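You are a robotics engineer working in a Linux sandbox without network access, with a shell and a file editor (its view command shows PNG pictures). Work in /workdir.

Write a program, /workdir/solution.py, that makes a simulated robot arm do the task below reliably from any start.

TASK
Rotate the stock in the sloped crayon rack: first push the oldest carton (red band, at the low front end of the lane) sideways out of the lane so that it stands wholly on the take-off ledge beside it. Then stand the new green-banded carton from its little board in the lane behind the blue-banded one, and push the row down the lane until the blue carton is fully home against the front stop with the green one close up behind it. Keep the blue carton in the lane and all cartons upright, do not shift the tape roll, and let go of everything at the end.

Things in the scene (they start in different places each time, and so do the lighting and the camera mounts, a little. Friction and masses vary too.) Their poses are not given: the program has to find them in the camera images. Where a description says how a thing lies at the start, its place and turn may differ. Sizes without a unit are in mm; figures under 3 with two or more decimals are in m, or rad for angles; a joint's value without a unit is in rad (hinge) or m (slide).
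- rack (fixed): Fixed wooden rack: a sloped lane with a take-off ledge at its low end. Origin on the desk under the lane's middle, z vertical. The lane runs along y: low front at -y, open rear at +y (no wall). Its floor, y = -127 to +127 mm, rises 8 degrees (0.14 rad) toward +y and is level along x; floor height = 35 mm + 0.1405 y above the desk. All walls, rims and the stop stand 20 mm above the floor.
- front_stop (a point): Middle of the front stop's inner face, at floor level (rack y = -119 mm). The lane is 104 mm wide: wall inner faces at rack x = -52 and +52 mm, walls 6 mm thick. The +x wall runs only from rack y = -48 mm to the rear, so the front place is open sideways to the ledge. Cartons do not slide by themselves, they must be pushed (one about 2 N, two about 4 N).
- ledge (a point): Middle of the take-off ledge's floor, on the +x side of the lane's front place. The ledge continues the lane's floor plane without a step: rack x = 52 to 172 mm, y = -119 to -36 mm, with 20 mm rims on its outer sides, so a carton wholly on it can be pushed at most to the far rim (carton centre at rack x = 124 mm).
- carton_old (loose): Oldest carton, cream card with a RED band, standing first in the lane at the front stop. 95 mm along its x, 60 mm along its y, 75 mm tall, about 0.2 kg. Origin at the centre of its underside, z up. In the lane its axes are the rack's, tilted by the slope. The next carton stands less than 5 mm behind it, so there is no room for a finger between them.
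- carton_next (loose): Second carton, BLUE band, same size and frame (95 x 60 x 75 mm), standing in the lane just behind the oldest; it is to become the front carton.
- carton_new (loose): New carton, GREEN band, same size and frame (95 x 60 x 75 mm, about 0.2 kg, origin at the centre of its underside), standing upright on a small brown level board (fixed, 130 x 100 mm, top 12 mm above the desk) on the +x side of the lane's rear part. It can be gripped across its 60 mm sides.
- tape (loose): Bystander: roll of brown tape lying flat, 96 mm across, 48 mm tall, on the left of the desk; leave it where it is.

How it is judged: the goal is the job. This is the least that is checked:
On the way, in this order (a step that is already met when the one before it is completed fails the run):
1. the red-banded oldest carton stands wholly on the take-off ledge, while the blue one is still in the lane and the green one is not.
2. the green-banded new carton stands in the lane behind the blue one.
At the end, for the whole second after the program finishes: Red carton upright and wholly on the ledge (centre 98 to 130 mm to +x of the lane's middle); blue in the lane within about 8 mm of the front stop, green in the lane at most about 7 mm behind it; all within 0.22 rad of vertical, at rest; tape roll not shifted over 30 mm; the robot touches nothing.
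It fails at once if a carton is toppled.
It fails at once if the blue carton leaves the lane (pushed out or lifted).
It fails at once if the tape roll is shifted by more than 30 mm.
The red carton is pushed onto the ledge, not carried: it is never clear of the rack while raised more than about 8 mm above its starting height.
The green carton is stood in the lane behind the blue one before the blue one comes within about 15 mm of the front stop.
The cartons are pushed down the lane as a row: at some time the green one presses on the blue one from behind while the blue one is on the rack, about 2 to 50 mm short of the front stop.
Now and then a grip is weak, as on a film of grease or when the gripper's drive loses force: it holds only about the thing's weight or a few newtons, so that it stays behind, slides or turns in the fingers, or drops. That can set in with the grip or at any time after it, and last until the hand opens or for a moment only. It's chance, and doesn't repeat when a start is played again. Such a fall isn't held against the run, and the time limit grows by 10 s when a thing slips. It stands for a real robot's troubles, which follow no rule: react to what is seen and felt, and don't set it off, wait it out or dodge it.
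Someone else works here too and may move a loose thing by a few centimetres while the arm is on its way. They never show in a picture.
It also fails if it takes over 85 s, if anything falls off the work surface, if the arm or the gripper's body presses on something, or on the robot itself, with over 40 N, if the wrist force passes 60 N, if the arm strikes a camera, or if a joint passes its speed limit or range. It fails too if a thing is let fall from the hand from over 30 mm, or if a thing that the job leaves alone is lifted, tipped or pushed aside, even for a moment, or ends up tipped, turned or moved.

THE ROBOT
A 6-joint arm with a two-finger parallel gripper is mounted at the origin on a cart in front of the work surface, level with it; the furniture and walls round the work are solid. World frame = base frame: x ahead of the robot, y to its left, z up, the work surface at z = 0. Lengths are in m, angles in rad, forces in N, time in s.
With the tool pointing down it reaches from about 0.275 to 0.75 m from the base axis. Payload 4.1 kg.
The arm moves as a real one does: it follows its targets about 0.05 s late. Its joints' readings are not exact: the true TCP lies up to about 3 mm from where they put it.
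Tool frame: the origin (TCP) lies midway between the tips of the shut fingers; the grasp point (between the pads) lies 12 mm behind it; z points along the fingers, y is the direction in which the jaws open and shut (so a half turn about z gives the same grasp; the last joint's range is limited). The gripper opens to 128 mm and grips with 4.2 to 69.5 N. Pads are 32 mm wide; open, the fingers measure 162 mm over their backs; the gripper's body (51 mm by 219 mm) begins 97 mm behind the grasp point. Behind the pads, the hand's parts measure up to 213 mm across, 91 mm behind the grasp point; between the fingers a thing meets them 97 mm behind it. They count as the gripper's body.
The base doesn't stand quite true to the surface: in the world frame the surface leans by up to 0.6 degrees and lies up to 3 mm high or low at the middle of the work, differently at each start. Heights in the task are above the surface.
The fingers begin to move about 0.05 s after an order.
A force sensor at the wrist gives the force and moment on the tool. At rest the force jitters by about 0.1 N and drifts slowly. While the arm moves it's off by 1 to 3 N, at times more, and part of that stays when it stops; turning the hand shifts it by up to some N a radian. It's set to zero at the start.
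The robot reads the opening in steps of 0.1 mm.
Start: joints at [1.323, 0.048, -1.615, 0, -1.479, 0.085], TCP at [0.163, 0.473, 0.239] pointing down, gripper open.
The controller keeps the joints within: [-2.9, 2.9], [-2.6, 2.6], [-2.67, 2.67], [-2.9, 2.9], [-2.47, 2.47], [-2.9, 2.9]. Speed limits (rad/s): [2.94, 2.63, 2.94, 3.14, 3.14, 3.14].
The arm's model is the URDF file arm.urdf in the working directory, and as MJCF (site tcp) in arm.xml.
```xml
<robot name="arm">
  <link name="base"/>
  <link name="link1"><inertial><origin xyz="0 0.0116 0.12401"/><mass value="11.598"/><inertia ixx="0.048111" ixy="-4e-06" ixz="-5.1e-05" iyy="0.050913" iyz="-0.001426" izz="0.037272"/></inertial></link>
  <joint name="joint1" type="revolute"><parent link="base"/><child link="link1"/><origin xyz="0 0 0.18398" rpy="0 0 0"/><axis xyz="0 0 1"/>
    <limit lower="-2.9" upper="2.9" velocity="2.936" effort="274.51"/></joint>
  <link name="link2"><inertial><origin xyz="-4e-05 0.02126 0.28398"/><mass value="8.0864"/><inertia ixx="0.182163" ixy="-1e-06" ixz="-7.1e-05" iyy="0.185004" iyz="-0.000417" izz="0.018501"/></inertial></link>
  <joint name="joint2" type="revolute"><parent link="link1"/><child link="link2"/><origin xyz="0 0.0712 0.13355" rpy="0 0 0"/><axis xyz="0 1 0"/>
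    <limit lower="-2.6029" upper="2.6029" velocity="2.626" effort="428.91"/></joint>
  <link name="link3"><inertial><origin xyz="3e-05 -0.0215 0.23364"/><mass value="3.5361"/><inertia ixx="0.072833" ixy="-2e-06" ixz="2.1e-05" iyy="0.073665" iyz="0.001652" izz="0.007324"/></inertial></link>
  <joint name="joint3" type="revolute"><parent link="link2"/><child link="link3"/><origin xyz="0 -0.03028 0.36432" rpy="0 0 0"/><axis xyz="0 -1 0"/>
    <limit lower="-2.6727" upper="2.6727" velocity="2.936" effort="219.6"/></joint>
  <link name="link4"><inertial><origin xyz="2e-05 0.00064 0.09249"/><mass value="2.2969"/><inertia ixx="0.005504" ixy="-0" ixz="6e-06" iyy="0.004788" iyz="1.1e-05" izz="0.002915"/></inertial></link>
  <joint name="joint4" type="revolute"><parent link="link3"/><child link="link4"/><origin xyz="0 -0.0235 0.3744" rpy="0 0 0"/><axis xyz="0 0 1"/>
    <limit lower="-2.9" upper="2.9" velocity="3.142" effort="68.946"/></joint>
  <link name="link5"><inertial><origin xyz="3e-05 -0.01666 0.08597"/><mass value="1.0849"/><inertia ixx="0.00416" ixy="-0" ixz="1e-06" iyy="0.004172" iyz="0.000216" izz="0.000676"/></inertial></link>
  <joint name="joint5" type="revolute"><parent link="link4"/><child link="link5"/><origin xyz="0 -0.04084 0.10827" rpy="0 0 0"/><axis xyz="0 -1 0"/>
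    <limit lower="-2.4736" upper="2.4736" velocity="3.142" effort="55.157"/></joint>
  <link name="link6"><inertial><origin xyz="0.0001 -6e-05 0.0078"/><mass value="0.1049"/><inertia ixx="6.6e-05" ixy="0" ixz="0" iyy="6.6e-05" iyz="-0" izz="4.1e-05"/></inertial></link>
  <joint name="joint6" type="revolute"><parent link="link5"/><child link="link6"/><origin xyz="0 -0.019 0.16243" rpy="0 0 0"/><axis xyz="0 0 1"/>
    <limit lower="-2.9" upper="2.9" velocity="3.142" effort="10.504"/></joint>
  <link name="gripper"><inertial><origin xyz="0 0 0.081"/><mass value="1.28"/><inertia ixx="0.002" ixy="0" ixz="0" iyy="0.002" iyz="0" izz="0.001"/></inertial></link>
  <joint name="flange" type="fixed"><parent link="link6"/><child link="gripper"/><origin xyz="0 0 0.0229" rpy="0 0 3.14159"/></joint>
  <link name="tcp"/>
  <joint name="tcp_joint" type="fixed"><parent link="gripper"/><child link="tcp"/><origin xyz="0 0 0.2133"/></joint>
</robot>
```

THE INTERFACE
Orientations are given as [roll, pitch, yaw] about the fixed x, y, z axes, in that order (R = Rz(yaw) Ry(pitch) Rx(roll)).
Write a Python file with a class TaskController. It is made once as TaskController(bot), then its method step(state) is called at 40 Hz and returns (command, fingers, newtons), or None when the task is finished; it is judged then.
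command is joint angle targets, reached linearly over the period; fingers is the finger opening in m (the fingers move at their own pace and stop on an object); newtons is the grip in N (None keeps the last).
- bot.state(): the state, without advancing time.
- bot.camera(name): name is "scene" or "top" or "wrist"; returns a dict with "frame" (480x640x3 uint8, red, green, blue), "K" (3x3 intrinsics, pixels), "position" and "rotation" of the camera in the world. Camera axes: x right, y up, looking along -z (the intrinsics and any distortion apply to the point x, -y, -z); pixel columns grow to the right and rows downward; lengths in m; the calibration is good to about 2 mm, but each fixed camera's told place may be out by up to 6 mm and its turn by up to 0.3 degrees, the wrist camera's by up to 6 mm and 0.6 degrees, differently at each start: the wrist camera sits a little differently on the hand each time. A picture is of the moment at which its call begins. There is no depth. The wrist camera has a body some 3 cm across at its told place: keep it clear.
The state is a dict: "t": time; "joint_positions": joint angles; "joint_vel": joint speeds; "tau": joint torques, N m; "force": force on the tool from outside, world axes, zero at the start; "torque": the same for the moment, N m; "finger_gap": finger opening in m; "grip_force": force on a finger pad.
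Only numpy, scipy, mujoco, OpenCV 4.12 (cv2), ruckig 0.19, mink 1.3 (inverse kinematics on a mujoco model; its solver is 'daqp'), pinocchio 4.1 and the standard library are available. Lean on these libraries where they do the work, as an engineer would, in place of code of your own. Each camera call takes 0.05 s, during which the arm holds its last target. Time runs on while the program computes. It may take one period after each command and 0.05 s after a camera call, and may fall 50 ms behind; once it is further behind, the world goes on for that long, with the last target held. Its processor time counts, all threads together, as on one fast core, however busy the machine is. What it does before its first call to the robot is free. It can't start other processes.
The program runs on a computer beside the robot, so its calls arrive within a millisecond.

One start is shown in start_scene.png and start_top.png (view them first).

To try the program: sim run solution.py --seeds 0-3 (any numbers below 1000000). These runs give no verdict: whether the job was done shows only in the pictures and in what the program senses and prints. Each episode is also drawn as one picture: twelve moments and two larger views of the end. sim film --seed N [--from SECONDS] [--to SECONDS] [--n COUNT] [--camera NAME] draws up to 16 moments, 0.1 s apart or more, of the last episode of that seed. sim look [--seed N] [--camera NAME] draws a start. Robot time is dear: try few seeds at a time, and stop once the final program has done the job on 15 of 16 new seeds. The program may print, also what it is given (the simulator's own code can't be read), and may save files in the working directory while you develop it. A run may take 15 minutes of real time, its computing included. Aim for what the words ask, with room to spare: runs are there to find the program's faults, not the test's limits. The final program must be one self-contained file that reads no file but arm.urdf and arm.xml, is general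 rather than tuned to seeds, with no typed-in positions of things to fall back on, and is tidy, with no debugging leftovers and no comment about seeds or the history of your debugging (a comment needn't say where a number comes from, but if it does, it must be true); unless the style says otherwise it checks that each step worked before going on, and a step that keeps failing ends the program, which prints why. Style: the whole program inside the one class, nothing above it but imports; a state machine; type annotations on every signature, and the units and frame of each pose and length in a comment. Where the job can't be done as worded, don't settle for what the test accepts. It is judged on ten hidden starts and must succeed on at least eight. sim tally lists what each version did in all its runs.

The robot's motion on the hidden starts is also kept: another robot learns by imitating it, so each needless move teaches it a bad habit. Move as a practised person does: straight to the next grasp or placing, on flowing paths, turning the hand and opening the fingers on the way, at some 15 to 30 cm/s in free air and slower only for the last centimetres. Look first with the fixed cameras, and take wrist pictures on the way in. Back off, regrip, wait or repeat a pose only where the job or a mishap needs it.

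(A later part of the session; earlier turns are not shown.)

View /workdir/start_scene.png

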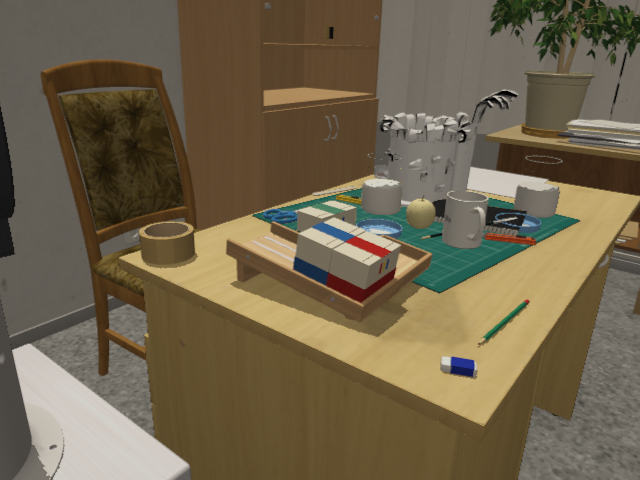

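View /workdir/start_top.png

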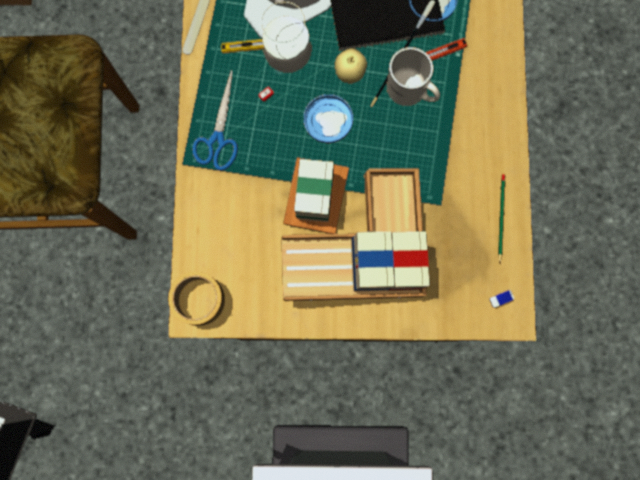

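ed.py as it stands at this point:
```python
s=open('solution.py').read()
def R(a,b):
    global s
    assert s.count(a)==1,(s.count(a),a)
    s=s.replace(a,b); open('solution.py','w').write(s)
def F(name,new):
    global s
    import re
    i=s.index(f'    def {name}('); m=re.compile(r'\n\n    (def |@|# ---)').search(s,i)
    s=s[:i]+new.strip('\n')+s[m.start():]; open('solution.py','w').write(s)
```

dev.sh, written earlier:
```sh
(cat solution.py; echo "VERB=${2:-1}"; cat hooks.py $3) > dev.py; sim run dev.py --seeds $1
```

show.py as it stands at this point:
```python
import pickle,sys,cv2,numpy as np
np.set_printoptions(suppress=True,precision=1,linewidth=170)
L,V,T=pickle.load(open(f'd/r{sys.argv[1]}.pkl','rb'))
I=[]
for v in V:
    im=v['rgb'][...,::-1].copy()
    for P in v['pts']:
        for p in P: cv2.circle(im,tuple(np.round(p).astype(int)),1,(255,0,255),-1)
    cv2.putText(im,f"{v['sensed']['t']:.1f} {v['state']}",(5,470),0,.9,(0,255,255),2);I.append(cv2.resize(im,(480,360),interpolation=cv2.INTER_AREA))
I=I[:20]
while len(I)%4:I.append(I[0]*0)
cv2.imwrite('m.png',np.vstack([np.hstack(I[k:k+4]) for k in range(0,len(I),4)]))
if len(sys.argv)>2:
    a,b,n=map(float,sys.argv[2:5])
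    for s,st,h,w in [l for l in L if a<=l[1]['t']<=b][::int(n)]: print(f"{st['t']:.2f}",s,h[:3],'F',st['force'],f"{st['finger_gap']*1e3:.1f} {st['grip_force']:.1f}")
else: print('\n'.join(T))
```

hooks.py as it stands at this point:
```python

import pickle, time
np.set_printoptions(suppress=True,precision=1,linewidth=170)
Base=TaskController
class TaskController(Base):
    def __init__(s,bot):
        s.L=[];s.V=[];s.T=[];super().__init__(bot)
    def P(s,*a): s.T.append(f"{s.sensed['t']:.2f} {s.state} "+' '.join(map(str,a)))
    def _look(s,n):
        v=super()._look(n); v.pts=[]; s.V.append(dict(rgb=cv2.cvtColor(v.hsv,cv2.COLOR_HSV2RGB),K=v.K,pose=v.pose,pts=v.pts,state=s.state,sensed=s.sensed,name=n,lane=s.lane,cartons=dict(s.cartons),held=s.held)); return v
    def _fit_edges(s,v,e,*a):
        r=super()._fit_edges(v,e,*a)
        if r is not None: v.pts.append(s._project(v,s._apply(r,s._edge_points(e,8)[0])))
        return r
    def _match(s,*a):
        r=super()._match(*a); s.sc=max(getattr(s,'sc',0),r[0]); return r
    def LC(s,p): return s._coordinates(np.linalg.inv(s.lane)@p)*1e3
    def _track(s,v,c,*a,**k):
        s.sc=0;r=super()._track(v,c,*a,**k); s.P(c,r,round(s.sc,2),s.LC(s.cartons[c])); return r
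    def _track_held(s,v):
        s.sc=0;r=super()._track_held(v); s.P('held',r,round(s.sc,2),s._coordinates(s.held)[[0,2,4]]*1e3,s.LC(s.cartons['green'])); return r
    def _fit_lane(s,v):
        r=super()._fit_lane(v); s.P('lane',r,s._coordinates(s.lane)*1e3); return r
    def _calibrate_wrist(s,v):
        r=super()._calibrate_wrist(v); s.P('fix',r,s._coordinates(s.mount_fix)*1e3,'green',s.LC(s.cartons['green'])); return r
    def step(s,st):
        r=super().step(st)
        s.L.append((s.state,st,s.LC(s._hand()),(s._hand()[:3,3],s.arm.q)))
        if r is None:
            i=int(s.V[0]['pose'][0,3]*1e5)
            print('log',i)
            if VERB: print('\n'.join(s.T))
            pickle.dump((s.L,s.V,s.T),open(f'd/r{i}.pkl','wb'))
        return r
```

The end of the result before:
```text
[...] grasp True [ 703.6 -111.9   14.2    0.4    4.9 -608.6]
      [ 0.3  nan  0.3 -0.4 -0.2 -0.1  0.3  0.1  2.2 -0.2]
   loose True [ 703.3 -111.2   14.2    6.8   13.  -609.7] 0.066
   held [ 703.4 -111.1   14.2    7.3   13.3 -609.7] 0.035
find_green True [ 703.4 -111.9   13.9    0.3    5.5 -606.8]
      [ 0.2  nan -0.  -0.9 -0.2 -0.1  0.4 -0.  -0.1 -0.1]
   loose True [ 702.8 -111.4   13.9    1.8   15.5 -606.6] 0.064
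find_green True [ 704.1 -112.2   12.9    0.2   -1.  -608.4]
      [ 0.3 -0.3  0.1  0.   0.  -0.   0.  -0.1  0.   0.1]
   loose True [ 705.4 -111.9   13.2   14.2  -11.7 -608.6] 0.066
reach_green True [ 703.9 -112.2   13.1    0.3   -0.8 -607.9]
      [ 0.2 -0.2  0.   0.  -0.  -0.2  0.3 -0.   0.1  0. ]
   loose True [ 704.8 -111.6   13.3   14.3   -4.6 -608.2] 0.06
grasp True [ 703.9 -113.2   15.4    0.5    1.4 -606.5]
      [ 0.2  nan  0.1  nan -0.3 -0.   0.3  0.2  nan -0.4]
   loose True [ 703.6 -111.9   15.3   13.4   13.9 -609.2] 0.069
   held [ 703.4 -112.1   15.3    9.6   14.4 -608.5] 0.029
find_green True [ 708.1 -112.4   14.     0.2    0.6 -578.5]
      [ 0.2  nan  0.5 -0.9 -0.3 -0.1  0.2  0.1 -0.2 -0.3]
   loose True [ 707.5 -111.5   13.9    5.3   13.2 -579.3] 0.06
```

```bash
cd /workdir; python3 - <<'E'
from ed import *
R("""        self.held = np.linalg.inv(self._hand()) @ green
        if not self._track_held(self._look("wrist")) or abs(self.held[0, 3]) > 0.015:
""","""        seen = self._track(self._look("wrist"), "green")
        self.held = np.linalg.inv(self._hand()) @ self.cartons["green"]
        if not (seen and self._is_gripping() and abs(self.held[0, 3]) < 0.015):
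""")
R("""        self.held = self._pose(x, 0.0, z, pitch=pitch)
        self.cartons["green"] = pose
""","""        held, up = self._pose(x, 0.0, z, pitch=pitch), self._pose(z=self.HEIGHT)
        if not self._is_near(self.held @ up, held @ up, 0.003, 0.06):  # less is measuring noise
            self.held = held
        self.cartons["green"] = hand @ self.held
""")
R("""            edges += [((side * at, -y, 0), (side * at, y, 0), (side, 0, 0)) for at in (bx, x)]
            edges.append(((-bx, side * by, 0), (bx, side * by, 0), (0, side, 0)))
""","""            edges += [((side * at, -y, z), (side * at, y, z), (side, 0, 0)) for at, z in ((bx, bz), (x, 0))]
            edges.append(((-bx, side * by, bz), (bx, side * by, bz), (0, side, 0)))
""")
R("bx, by, x, y = self.BAND_HALF_X, self.BAND_HALF_Y, self.HALF_LENGTH, self.HALF_WIDTH","bx, by, bz = self.BAND_HALF_X, self.HALF_WIDTH + self.BAND_THICKNESS, self.BAND_THICKNESS\n        x, y = self.HALF_LENGTH, self.HALF_WIDTH")
R("BAND_HALF_X, BAND_HALF_Y = 0.015, 0.0305","BAND_HALF_X, BAND_THICKNESS = 0.015, 0.0005")
E
sh dev.sh 0; python3 show.py 32457 7.4 20 4
```

View /workdir/m.png

```text
seed 0: stopped at 0.23 s: the program stopped with an error, or used up its computing time (0.23 s, 0.1 s of it while the program computed)
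  peaks (forces smoothed over 0.04 s; joint_speed as a share of its limit): {'wrist_N': 0.03, 'joint_speed': 0.0}
  printed:
    Traceback (most recent call last):
      File "/workdir/dev.py", line 712, in step
        r=super().step(st)
      File "/workdir/dev.py", line 101, in step
        next(self.machine)
        ~~~~^^^^^^^^^^^^^^
      File "/workdir/dev.py", line 115, in _run
        self.state = yield from self.states[self.state]()
                     ^^^^^^^^^^^^^^^^^^^^^^^^^^^^^^^^^^^^
      File "/workdir/dev.py", line 134, in _survey
        if not self._calibrate_wrist(self._look("wrist")):
               ~~~~~~~~~~~~~~~~~~~~~^^^^^^^^^^^^^^^^^^^^^
      File "/workdir/dev.py", line 710, in _calibrate_wrist
        r=super()._calibrate_wrist(v); s.P('fix',r,s._coordinates(s.mount_fix)*1e3,'green',s.LC(s.cartons['green'])); return r
      File "/workdir/dev.py", line 467, in _calibrate_wrist
        seen = self._fit_edges(view, edges, view.pose, (0.004,) * 3 + (0.006,) * 3, (5.0, 3.0),
    TypeError: TaskController._fit_edges() got an unexpected keyword argument 'on_hand'
1 run
7.40 grasp [146.9  44.8  12.2] F [ 0.5 -1.   1. ] 88.1 0.0
7.50 grasp [145.5  42.7  -3.2] F [ 0.6 -1.1 -1. ] 88.1 0.0
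7.60 grasp [144.7  41.8  -9.1] F [ 0.5 -1.3 -1.6] 74.9 0.0
7.70 find_green [146.5  42.6  -6.6] F [ 0.7 -0.9 -3.3] 59.9 34.9
7.85 find_green [149.1  43.6  -2.3] F [ 1.1 -1.5  0.4] 64.5 0.0
7.95 find_green [149.2  43.7  -2. ] F [ 0.8 -1.5 -0.1] 81.9 0.0
8.10 grasp [149.2  43.7  -2. ] F [ 0.9 -1.4  0. ] 87.8 0.0
8.20 grasp [149.3  43.8  -1.9] F [ 0.8 -1.6  0. ] 87.9 0.0
8.30 grasp [148.9  44.4  -2.1] F [ 0.8 -1.6 -0. ] 88.1 0.0
8.40 grasp [148.2  44.4  -1.3] F [ 0.4 -1.6 -0.3] 88.1 0.0
8.50 grasp [149.4  44.4   4.3] F [ 0.4 -1.3 -0.3] 88.1 0.0
8.60 grasp [153.3  44.8   9.9] F [ 1.2 -2.3  0.7] 88.1 0.0
8.70 grasp [154.   44.2   6.6] F [ 0.9 -2.5  1.3] 88.1 0.0
8.80 grasp [150.5  42.7  -2.7] F [ 1.5 -1.2 -1.3] 79.4 0.0
8.90 grasp [147.4  41.7  -7. ] F [ 1.  -0.2 -2.3] 59.9 6.0
9.05 find_green [149.3  42.3  -4.6] F [ 0.1 -2.1  0. ] 61.4 0.0
9.15 find_green [150.7  42.8  -2.8] F [ 1.  -1.5  0.2] 77.8 0.0
9.30 grasp [151.   43.1  -2.4] F [ 0.7 -1.6  0.1] 87.6 0.0
9.40 grasp [150.9  43.2  -2.5] F [ 0.7 -1.6  0. ] 87.9 0.0
9.50 grasp [150.9  43.3  -2.4] F [ 0.5 -1.5 -0.2] 88.1 0.0
9.60 grasp [151.1  42.8  -1.6] F [ 1.5 -2.1  0.2] 88.1 0.0
9.70 grasp [150.4  42.7   2.8] F [ 0.6 -1.4 -0.9] 88.1 0.0
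9.80 grasp [153.   43.4   9.4] F [ 0.7 -1.4  1.2] 88.1 0.0
9.90 grasp [154.9  43.4   9.2] F [ 0.4 -1.3  1.2] 88.1 0.0
10.00 grasp [153.3  42.    1.2] F [ 0.9 -0.4 -0.8] 83.4 0.0
10.10 grasp [149.5  40.5  -5.7] F [ 0.8 -1.4 -0.9] 65.0 0.0
10.25 find_green [150.5  40.7  -5.2] F [ 0.1 -1.5 -2.4] 59.9 34.9
10.35 find_green [151.5  41.1  -3.6] F [ 0.7 -2.  -0.2] 73.0 0.0
10.45 grasp [152.   41.2  -2.8] F [ 0.6 -1.2 -0.2] 86.0 0.0
10.60 grasp [152.   41.2  -2.8] F [ 0.8 -1.3 -0. ] 87.9 0.0
10.70 grasp [152.2  41.3  -2.7] F [ 1.  -1.5  0.1] 88.1 0.0
10.80 grasp [152.3  41.3  -2.6] F [ 0.6 -1.8 -0.4] 88.1 0.0
10.90 grasp [151.4  41.3   0.8] F [ 1.1 -1.9 -1.2] 88.1 0.0
11.00 grasp [153.1  41.9   8.6] F [ 0.9 -1.8 -0.5] 88.1 0.0
11.10 grasp [154.8  42.5  14.8] F [ 0.9 -2.5 -0.2] 86.4 0.0
11.20 grasp [154.6  42.7  17.5] F [ 0.3 -1.3 -0.1] 70.0 0.0
11.35 find_green [154.5  42.7  17.5] F [ 0.2 -1.5 11.5] 59.9 35.0
11.45 find_green [154.2  42.7  17.1] F [ 0.8 -1.7 -0.5] 68.4 0.0
11.55 find_green [153.7  42.5  16.2] F [ 0.8 -1.4 -0.1] 84.5 0.0
11.70 find_green [153.4  42.4  15.7] F [ 0.8 -1.6 -0.2] 87.9 0.0
11.80 find_green [151.9  42.3  16.6] F [ 0.8 -1.5 -1.1] 87.9 0.0
11.90 find_green [149.9  43.3  25.5] F [ 1.2 -2.2 -2.2] 88.1 0.0
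12.00 find_green [150.6  46.5  46.6] F [ 1.3 -2.9 -2.5] 88.1 0.0
12.10 find_green [152.4  50.8  75.5] F [ 0.8 -1.5 -1. ] 88.1 0.0
12.20 find_green [155.1  55.  102.4] F [ 1.  -2.7  2.9] 88.1 0.0
12.30 find_green [156.7  57.5 118.6] F [ 0.6 -1.2  1.4] 88.1 0.0
12.40 find_green [155.9  57.9 121.6] F [ 0.2 -1.3  0.4] 88.1 0.0
12.55 reach_green [152.2  56.5 115.9] F [ 0.6 -0.9  0.2] 88.1 0.0
12.65 reach_green [153.   55.9 112.6] F [ 0.7 -1.3  1.1] 88.1 0.0
12.75 reach_green [155.8  54.1 103.3] F [ 0.  -2.2  2.1] 88.1 0.0
12.85 reach_green [153.6  51.5  87.3] F [ 0.  -1.5 -0.1] 88.1 0.0
13.00 grasp [148.1  49.2  72.9] F [-0.7 -1.6 -1.1] 88.1 0.0
13.10 grasp [153.8  50.   74.8] F [ 1.1 -0.8  0.4] 88.1 0.0
13.20 grasp [158.7  50.2  71. ] F [ 1.  -1.7  2.7] 88.1 0.0
13.30 grasp [157.9  47.9  54.6] F [ 2.5 -1.6  0. ] 88.1 0.0
13.40 grasp [153.7  44.4  33.2] F [ 1.  -1.4 -0.9] 88.1 0.0
13.50 grasp [151.6  41.9  16.6] F [ 0.1 -1.  -1.6] 88.1 0.0
13.60 grasp [151.6  41.1  10.5] F [ 0.7 -1.7 -1.5] 74.9 0.0
13.70 find_green [153.7  41.7  13.1] F [ 0.8 -2.8 -2.8] 59.9 35.0
13.85 find_green [156.2  42.8  17.7] F [ 0.4 -1.4  0.5] 64.5 0.0
13.95 find_green [156.4  42.9  18.2] F [ 0.3 -1.3  0.1] 81.9 0.0
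```

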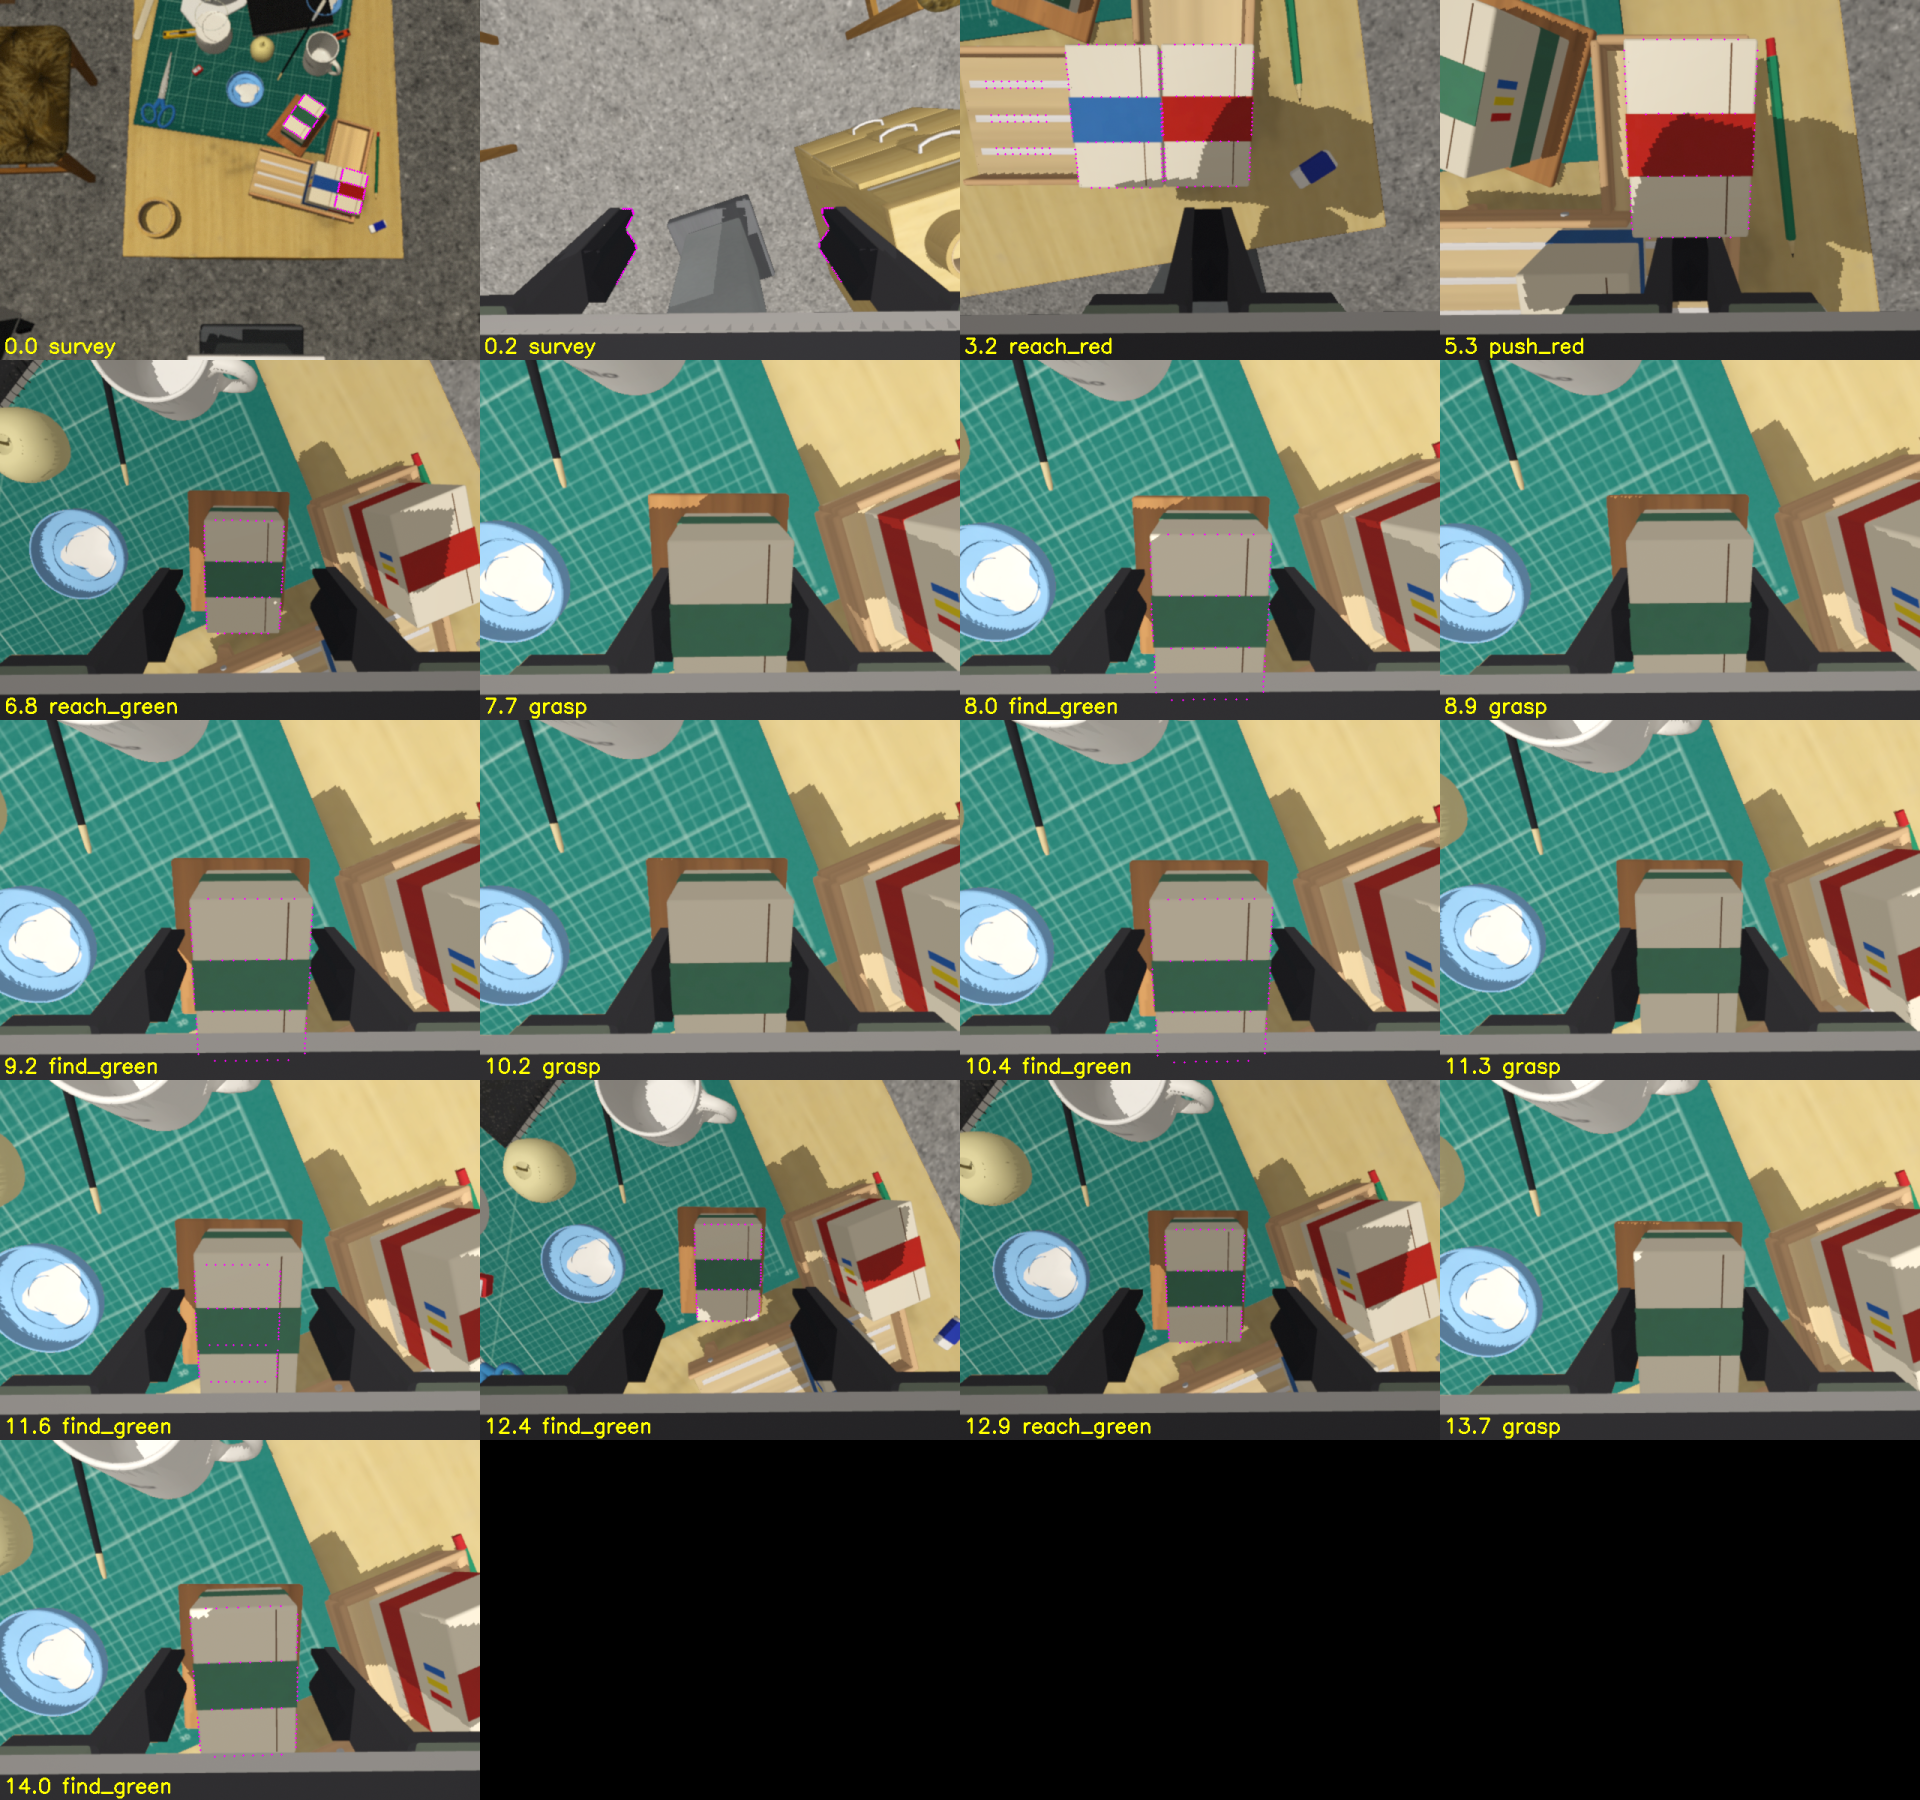

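```bash
cd /workdir; sed -i 's/def _fit_edges(s,v,e,\*a)/def _fit_edges(s,v,e,*a,**k)/; s/_fit_edges(v,e,\*a)/_fit_edges(v,e,*a,**k)/' hooks.py; sh dev.sh 0
cat > sid.py <<'E'
import pickle,numpy as np,sys
from scipy import signal,optimize
L,V,T=pickle.load(open(f'd/r{sys.argv[1]}.pkl','rb'));L=L[2:]
t=np.array([l[1]['t'] for l in L]);q=np.array([l[1]['joint_positions'] for l in L]);u=np.array([l[3][1] for l in L])
tt=np.arange(t[0],t[-1],.0025)
kt=np.c_[t[1:]-.02499,t[1:]].ravel()
for j in range(6):
    ku=np.c_[np.r_[u[0,j],u[:-2,j]],u[:-1,j]].ravel()-u[0,j]
    def f(x):
        w,z,b,d,o=x; y=signal.lsim(([b,1],[1/w**2,2*z/w,1]),np.interp(tt-d,kt,ku),tt-tt[0])[1]
        return (np.interp(t,tt,y)+o+u[0,j]-q[:,j])*1e3
    r=optimize.least_squares(f,[15,.7,.05,.02,0],x_scale=[10,1,.1,.02,.001]);w,z,b,d,o=r.x;a1=2*z/w
    print(j,r.x.round(4),r.fun.std().round(3),'lag',round(a1-b+d,4),'acc',round(1/w**2-a1**2/2+b*b/2,5))
E
python3 sid.py 32457
```

```text
seed 0: ran (15.22 s, 0.07 s of it while the program computed)
  peaks (forces smoothed over 0.04 s; joint_speed as a share of its limit): {'wrist_N': 34.41, 'joint_speed': 0.4}
  printed:
    13.9 s, withdraw: the stock is rotated -> done
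    log 32457
    0.14 survey fix True [-3.4 -3.5  2.3  7.8  8.   5.6] green [ 147.4   38.9  -28.7 -130.8  -50.  -362.7]
    3.14 reach_red red True 0.9 [ -3.4 -88.5  -0.   -0.1   0.2   2.1]
    3.14 reach_red blue True 0.89 [ -4.  -26.5  -0.    0.   -0.3   1.7]
    3.14 reach_red lane True [ 544.3 -113.4   35.2  140.     0.  -244.4]
    5.29 push_red red True 0.89 [115.8 -90.5   0.4   0.2   0.2   1.2]
    6.72 reach_green green True 0.89 [ 147.9   40.1  -28.1 -130.7  -50.  -359.5]
    7.64 grasp green True 0.88 [ 148.1   39.1  -26.2 -130.6  -49.5 -359.4]
    8.24 lift held True 0.93 [  1.8 -19.9  -2.7] [ 152.3   48.7   37.  -125.2  -59.4 -357.9]
    9.12 carry blue True 0.84 [ -0.  -28.8   0.6   1.2   0.4   2.3]
    9.12 carry lane False [ 544.3 -113.4   35.2  140.     0.  -244.4]
    9.12 carry held True 0.93 [  1.8 -19.9  -2.7] [  1.7  60.4  34.7  -6.6   1.  -16.8]
    9.67 set_down held True 0.92 [  1.8 -19.9  -2.7] [-2.5 59.3  1.5 -0.8  6.8 -1.2]
    9.87 set_down green True 0.87 [-3.4 59.7  2.1  4.3 24.8 -1.2]
    13.87 withdraw green True 0.89 [ -4.4 -31.5  -2.1   4.5  24.7   2.4]
    13.87 withdraw blue True 0.9 [ -0.5 -91.9  -1.1   2.5   0.3  -0.8]
    13.87 withdraw red True 0.89 [116.2 -92.   -1.3   0.2   0.    0.4]
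seed 0 drawn, picture: /workdir/pics/film_7_0.png
1 run
0 [ 1.55615e+01  4.88000e-01 -1.43000e-02 -3.11000e-02 -1.00000e-04] 0.884 lag 0.0459 acc 0.00227
1 [ 1.38697e+01  3.55900e-01  3.21000e-02  3.00000e-02 -1.00000e-03] 2.055 lag 0.0492 acc 0.0044
2 [ 1.64692e+01  3.46900e-01 -1.30000e-03  1.60000e-03 -7.00000e-04] 1.564 lag 0.045 acc 0.0028
3 [ 4.96237e+01  1.79890e+00  6.00000e-02  3.52000e-02 -1.00000e-04] 0.5 lag 0.0477 acc -0.00042
4 [ 4.6808e+00  9.4757e+00  4.0421e+00  3.4900e-02 -3.0000e-04] 0.526 lag 0.0415 acc 0.01907
5 [4.41351e+01 1.24780e+00 3.55000e-02 2.50000e-02 1.00000e-04] 0.355 lag 0.046 acc -0.00045
```

```bash
cd /workdir; python3 show.py 32457 9 14 2
```

View /workdir/m.png

View /workdir/pics/film_7_0.png

```text
9.02 carry [15.7 60.2 54.6] F [-0.8 -1.2 -1.5] 59.9 34.9
9.07 carry [ 6.5 60.6 54.7] F [-1.7 -1.8 -1.9] 59.9 34.9
9.12 set_down [-0.  60.9 54.7] F [-1.3 -1.6 -1.6] 59.9 34.9
9.22 set_down [-4.  61.1 54.9] F [-0.2 -1.9 -2.3] 59.9 34.9
9.27 set_down [-2.5 61.3 54.7] F [ 1.4 -1.  -1.5] 59.9 34.9
9.32 set_down [-1.  61.4 53.7] F [ 0.9 -1.1 -1.4] 59.9 34.9
9.37 set_down [ 0.5 61.  50.9] F [ 1.1 -0.9 -1.3] 59.9 34.9
9.42 set_down [ 1.3 60.6 46.5] F [ 1.5 -1.7 -0.7] 59.9 34.9
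9.47 set_down [ 0.5 60.2 40.9] F [ 1.6 -2.1 -1.7] 59.9 34.9
9.52 set_down [-1.  59.8 34.9] F [ 0.2 -0.9 -2.8] 59.9 34.9
9.57 set_down [-2.5 59.6 29.3] F [ 1.1 -1.5 -2.7] 59.9 34.9
9.62 set_down [-3.5 59.5 24.6] F [ 2.1 -1.1 -2.6] 59.9 34.9
9.67 set_down [-4.2 59.6 21.4] F [-3.  -3.3 10.5] 59.9 35.0
9.77 set_down [-3.3 59.8 21.8] F [ 2.5 -1.4 -0.1] 59.9 34.9
9.82 set_down [-3.6 59.7 21.3] F [ 1.3 -1.3  0.3] 64.5 0.0
9.87 reach_row [-3.8 59.7 20.9] F [ 0.8 -1.2  0. ] 69.4 0.0
9.97 reach_row [-4.1 59.6 20.7] F [ 0.6 -1.4  0.2] 71.7 0.0
10.02 reach_row [-4.2 59.6 20.8] F [ 0.8 -1.1 -0.2] 71.8 0.0
10.07 reach_row [-5.1 59.6 21.4] F [ 1.3 -0.6 -1.2] 72.0 0.0
10.12 reach_row [-6.4 59.7 23.6] F [ 1.8 -0.9 -2.3] 72.0 0.0
10.17 reach_row [-7.4 59.7 28.2] F [ 0.2  0.4 -2.4] 72.0 0.0
10.22 reach_row [-7.7 59.9 36. ] F [-0.7 -0.  -1.8] 72.0 0.0
10.27 reach_row [-7.1 60.  46.6] F [-0.8 -1.4 -2. ] 72.0 0.0
10.32 reach_row [-6.  60.1 58.9] F [ 0.6 -2.2 -0.6] 72.0 0.0
10.37 reach_row [-4.5 60.4 71.6] F [ 1.2 -2.6 -1. ] 72.0 0.0
10.42 reach_row [-2.8 60.8 83.2] F [ 0.7 -0.7  1.9] 72.0 0.0
10.47 reach_row [-1.3 61.2 92.5] F [ 1.7 -1.   1.5] 67.3 0.0
10.52 reach_row [-0.3 61.8 98.4] F [ 0.7 -3.   1.9] 58.9 0.0
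10.57 reach_row [ -0.1  63.7 100.7] F [ 0.6 -3.6  1.7] 49.0 0.0
10.62 reach_row [-0.4 68.3 99.9] F [ 1.1 -4.2  0.6] 38.7 0.0
10.67 reach_row [-1.4 75.5 97.5] F [ 1.6 -3.5  1.8] 28.2 0.0
10.72 reach_row [-2.2 84.7 94.8] F [ 0.8 -2.5  1.7] 17.6 0.0
10.77 reach_row [-2.5 94.6 92.8] F [-0.5 -1.9  0.3] 7.4 0.0
10.82 reach_row [ -2.3 104.   91.4] F [ 0.4 -1.9 -0.1] 2.5 0.0
10.87 reach_row [ -1.5 111.5  90.5] F [ 0.1 -0.7  0.1] 0.9 0.0
10.92 reach_row [ -0.8 116.3  89.4] F [ 1.8 -0.1  0.6] 0.4 0.0
10.97 reach_row [  0.5 118.2  87.1] F [1.5 0.3 0.9] 0.4 0.0
11.02 reach_row [  1.9 117.8  82.7] F [ 1.8 -1.7  2. ] 0.4 0.0
11.07 reach_row [  2.1 116.4  76. ] F [ 2.1 -1.3  0.4] 0.4 0.0
11.12 reach_row [  1.  114.7  67.3] F [ 0.  -2.2 -0. ] 0.4 0.0
11.17 reach_row [ -0.4 113.   58. ] F [-1.1 -0.6 -0.6] 0.4 0.0
11.22 reach_row [ -1.4 111.9  48.9] F [-0.7 -0.4 -1.8] 0.4 0.0
11.27 reach_row [ -1.8 111.3  40.4] F [ 0.  -1.4  0.6] 0.4 0.0
11.32 reach_row [ -1.7 111.2  32.2] F [-0.  -2.2  0.2] 0.4 0.0
11.37 reach_row [ -1.6 111.3  24.4] F [ 0.6 -2.  -0.2] 0.4 0.0
11.42 push_row [ -1.7 111.5  17.1] F [ 1.  -2.6 -2.2] 0.4 0.0
11.47 push_row [ -2.3 111.7  11.1] F [ 0.8 -1.4 -2.5] 0.4 0.0
11.52 push_row [ -2.9 111.8   7.4] F [ 0.6 -0.8 -2. ] 0.4 0.0
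11.57 push_row [ -2.8 111.4   6.2] F [ 0.5  0.2 -1. ] 0.4 0.0
11.62 push_row [ -1.8 109.7   7. ] F [ 0.4 -0.5 -0.2] 0.4 0.0
11.67 push_row [ -0.4 106.3   8.7] F [ 1.1 -1.2  0.5] 0.4 0.0
11.72 push_row [  0.6 101.8  10.3] F [ 1.4 -0.4  0.2] 0.4 0.4
11.77 push_row [ 1.2 96.8 11.5] F [ 0.9 -1.4  0.2] 0.4 0.2
11.82 push_row [ 1.3 91.8 12.1] F [ 0.3 -1.5  0.4] 0.4 0.2
11.87 push_row [ 1.  86.9 12. ] F [-0.  -0.8  0.9] 0.4 0.4
11.92 push_row [ 0.7 82.3 11.5] F [ 2.2 -0.7  1.6] 0.4 0.4
11.97 push_row [ 0.4 77.7 11.1] F [ 0.9 -0.1  2.4] 0.4 2.4
12.02 push_row [ 0.4 73.5 10.8] F [ 0.9 -0.2  1.1] 0.4 0.9
12.07 push_row [ 0.3 69.  10.5] F [1.5 0.3 1.3] 0.4 0.8
12.12 push_row [ 0.3 64.5 10.4] F [ 1.6 -0.1  2. ] 0.4 0.8
12.17 push_row [ 0.2 60.1 10.2] F [1.2 0.1 0.8] 0.4 0.8
12.22 push_row [ 0.1 55.6 10.1] F [ 1.3 -0.2  2.4] 0.4 0.8
12.27 push_row [ 0.  51.1 10. ] F [0.8 1.  1.4] 0.4 0.8
12.32 push_row [-0.1 46.6  9.9] F [1.6 0.8 1.7] 0.4 0.8
12.37 push_row [-0.1 42.   9.9] F [1.2 0.8 0.4] 0.4 0.7
12.42 push_row [-0.1 37.6 10. ] F [ 0.1  1.1 -0.6] 0.4 0.4
12.47 push_row [-0.2 33.  10. ] F [ 0.5  1.  -0.3] 0.4 0.4
12.52 push_row [-0.1 28.6 10.1] F [ 0.8  0.8 -0.9] 0.4 0.4
12.57 push_row [-0.1 24.4 10.2] F [ 0.8  0.6 -0.5] 0.4 0.3
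12.62 push_row [-0.1 21.5 10.3] F [ 0.5 -0.9 -0.1] 0.4 0.3
12.67 push_row [-0.  20.  10.2] F [ 0.5 -0.9 -0.3] 0.4 0.4
12.72 push_row [ 0.  19.6 10.2] F [0.9 0.1 1.5] 0.4 0.8
12.77 push_row [ 0.  19.4 10.1] F [1.  0.7 1.9] 0.4 0.8
12.82 push_row [ 0.  19.  10.1] F [1.  0.6 1.7] 0.4 0.8
12.87 push_row [ 0.1 18.4 10.1] F [0.9 0.2 0.8] 0.4 0.6
12.92 push_row [ 0.2 17.6 10.2] F [ 1.  -0.2 -0.1] 0.4 0.5
12.97 push_row [ 0.2 16.7 10.1] F [ 1.5 -0.2  0.9] 0.4 0.6
13.02 push_row [ 0.2 15.6 10.1] F [ 1.6 -0.4  1.2] 0.4 0.8
13.07 withdraw [ 0.1 15.4 10. ] F [1.8 7.5 9.9] 0.4 4.9
13.12 withdraw [ 0.1 15.5 10. ] F [2.  1.8 4.4] 0.4 1.8
13.17 withdraw [ 0.  15.5 10.1] F [ 2.2 -0.1 -0.5] 0.4 0.5
13.22 withdraw [-1.  15.5 11. ] F [ 2.2 -0.1 -1.6] 0.4 0.7
13.27 withdraw [-2.8 15.5 14. ] F [-0.1 -0.2 -2.1] 0.4 0.0
13.32 withdraw [-3.8 16.  20. ] F [ 0.7 -1.6 -2.1] 0.4 0.0
13.37 withdraw [-3.8 16.9 29.1] F [ 1.1 -0.5 -2.7] 0.4 0.0
13.42 withdraw [-3.3 18.  40.9] F [ 1.8 -0.  -1. ] 0.4 0.0
13.47 withdraw [-2.7 19.4 54.9] F [-0.5 -0.6  0.5] 0.4 0.0
13.52 withdraw [-1.6 20.9 70. ] F [-0.6  0.9 -0.3] 0.4 0.0
13.57 withdraw [-0.2 22.4 85. ] F [ 0.1 -0.3  0.1] 0.4 0.0
13.62 withdraw [ 1.2 23.8 98.7] F [-0.1 -0.4 -0.7] 0.4 0.0
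13.67 withdraw [  2.6  25.  109.8] F [ 1.2 -1.2  1.7] 0.4 0.0
13.72 withdraw [  3.5  25.8 117.8] F [ 0.5 -0.3  1.3] 0.4 0.0
13.77 withdraw [  3.5  26.2 122.3] F [ 0.7 -1.4  2.5] 0.4 0.0
13.82 withdraw [  3.   26.2 123.7] F [ 0.7 -1.6  1. ] 0.4 0.0
13.87 done [  2.   26.  122.8] F [ 0.3 -1.1  0.8] 0.4 0.0
```

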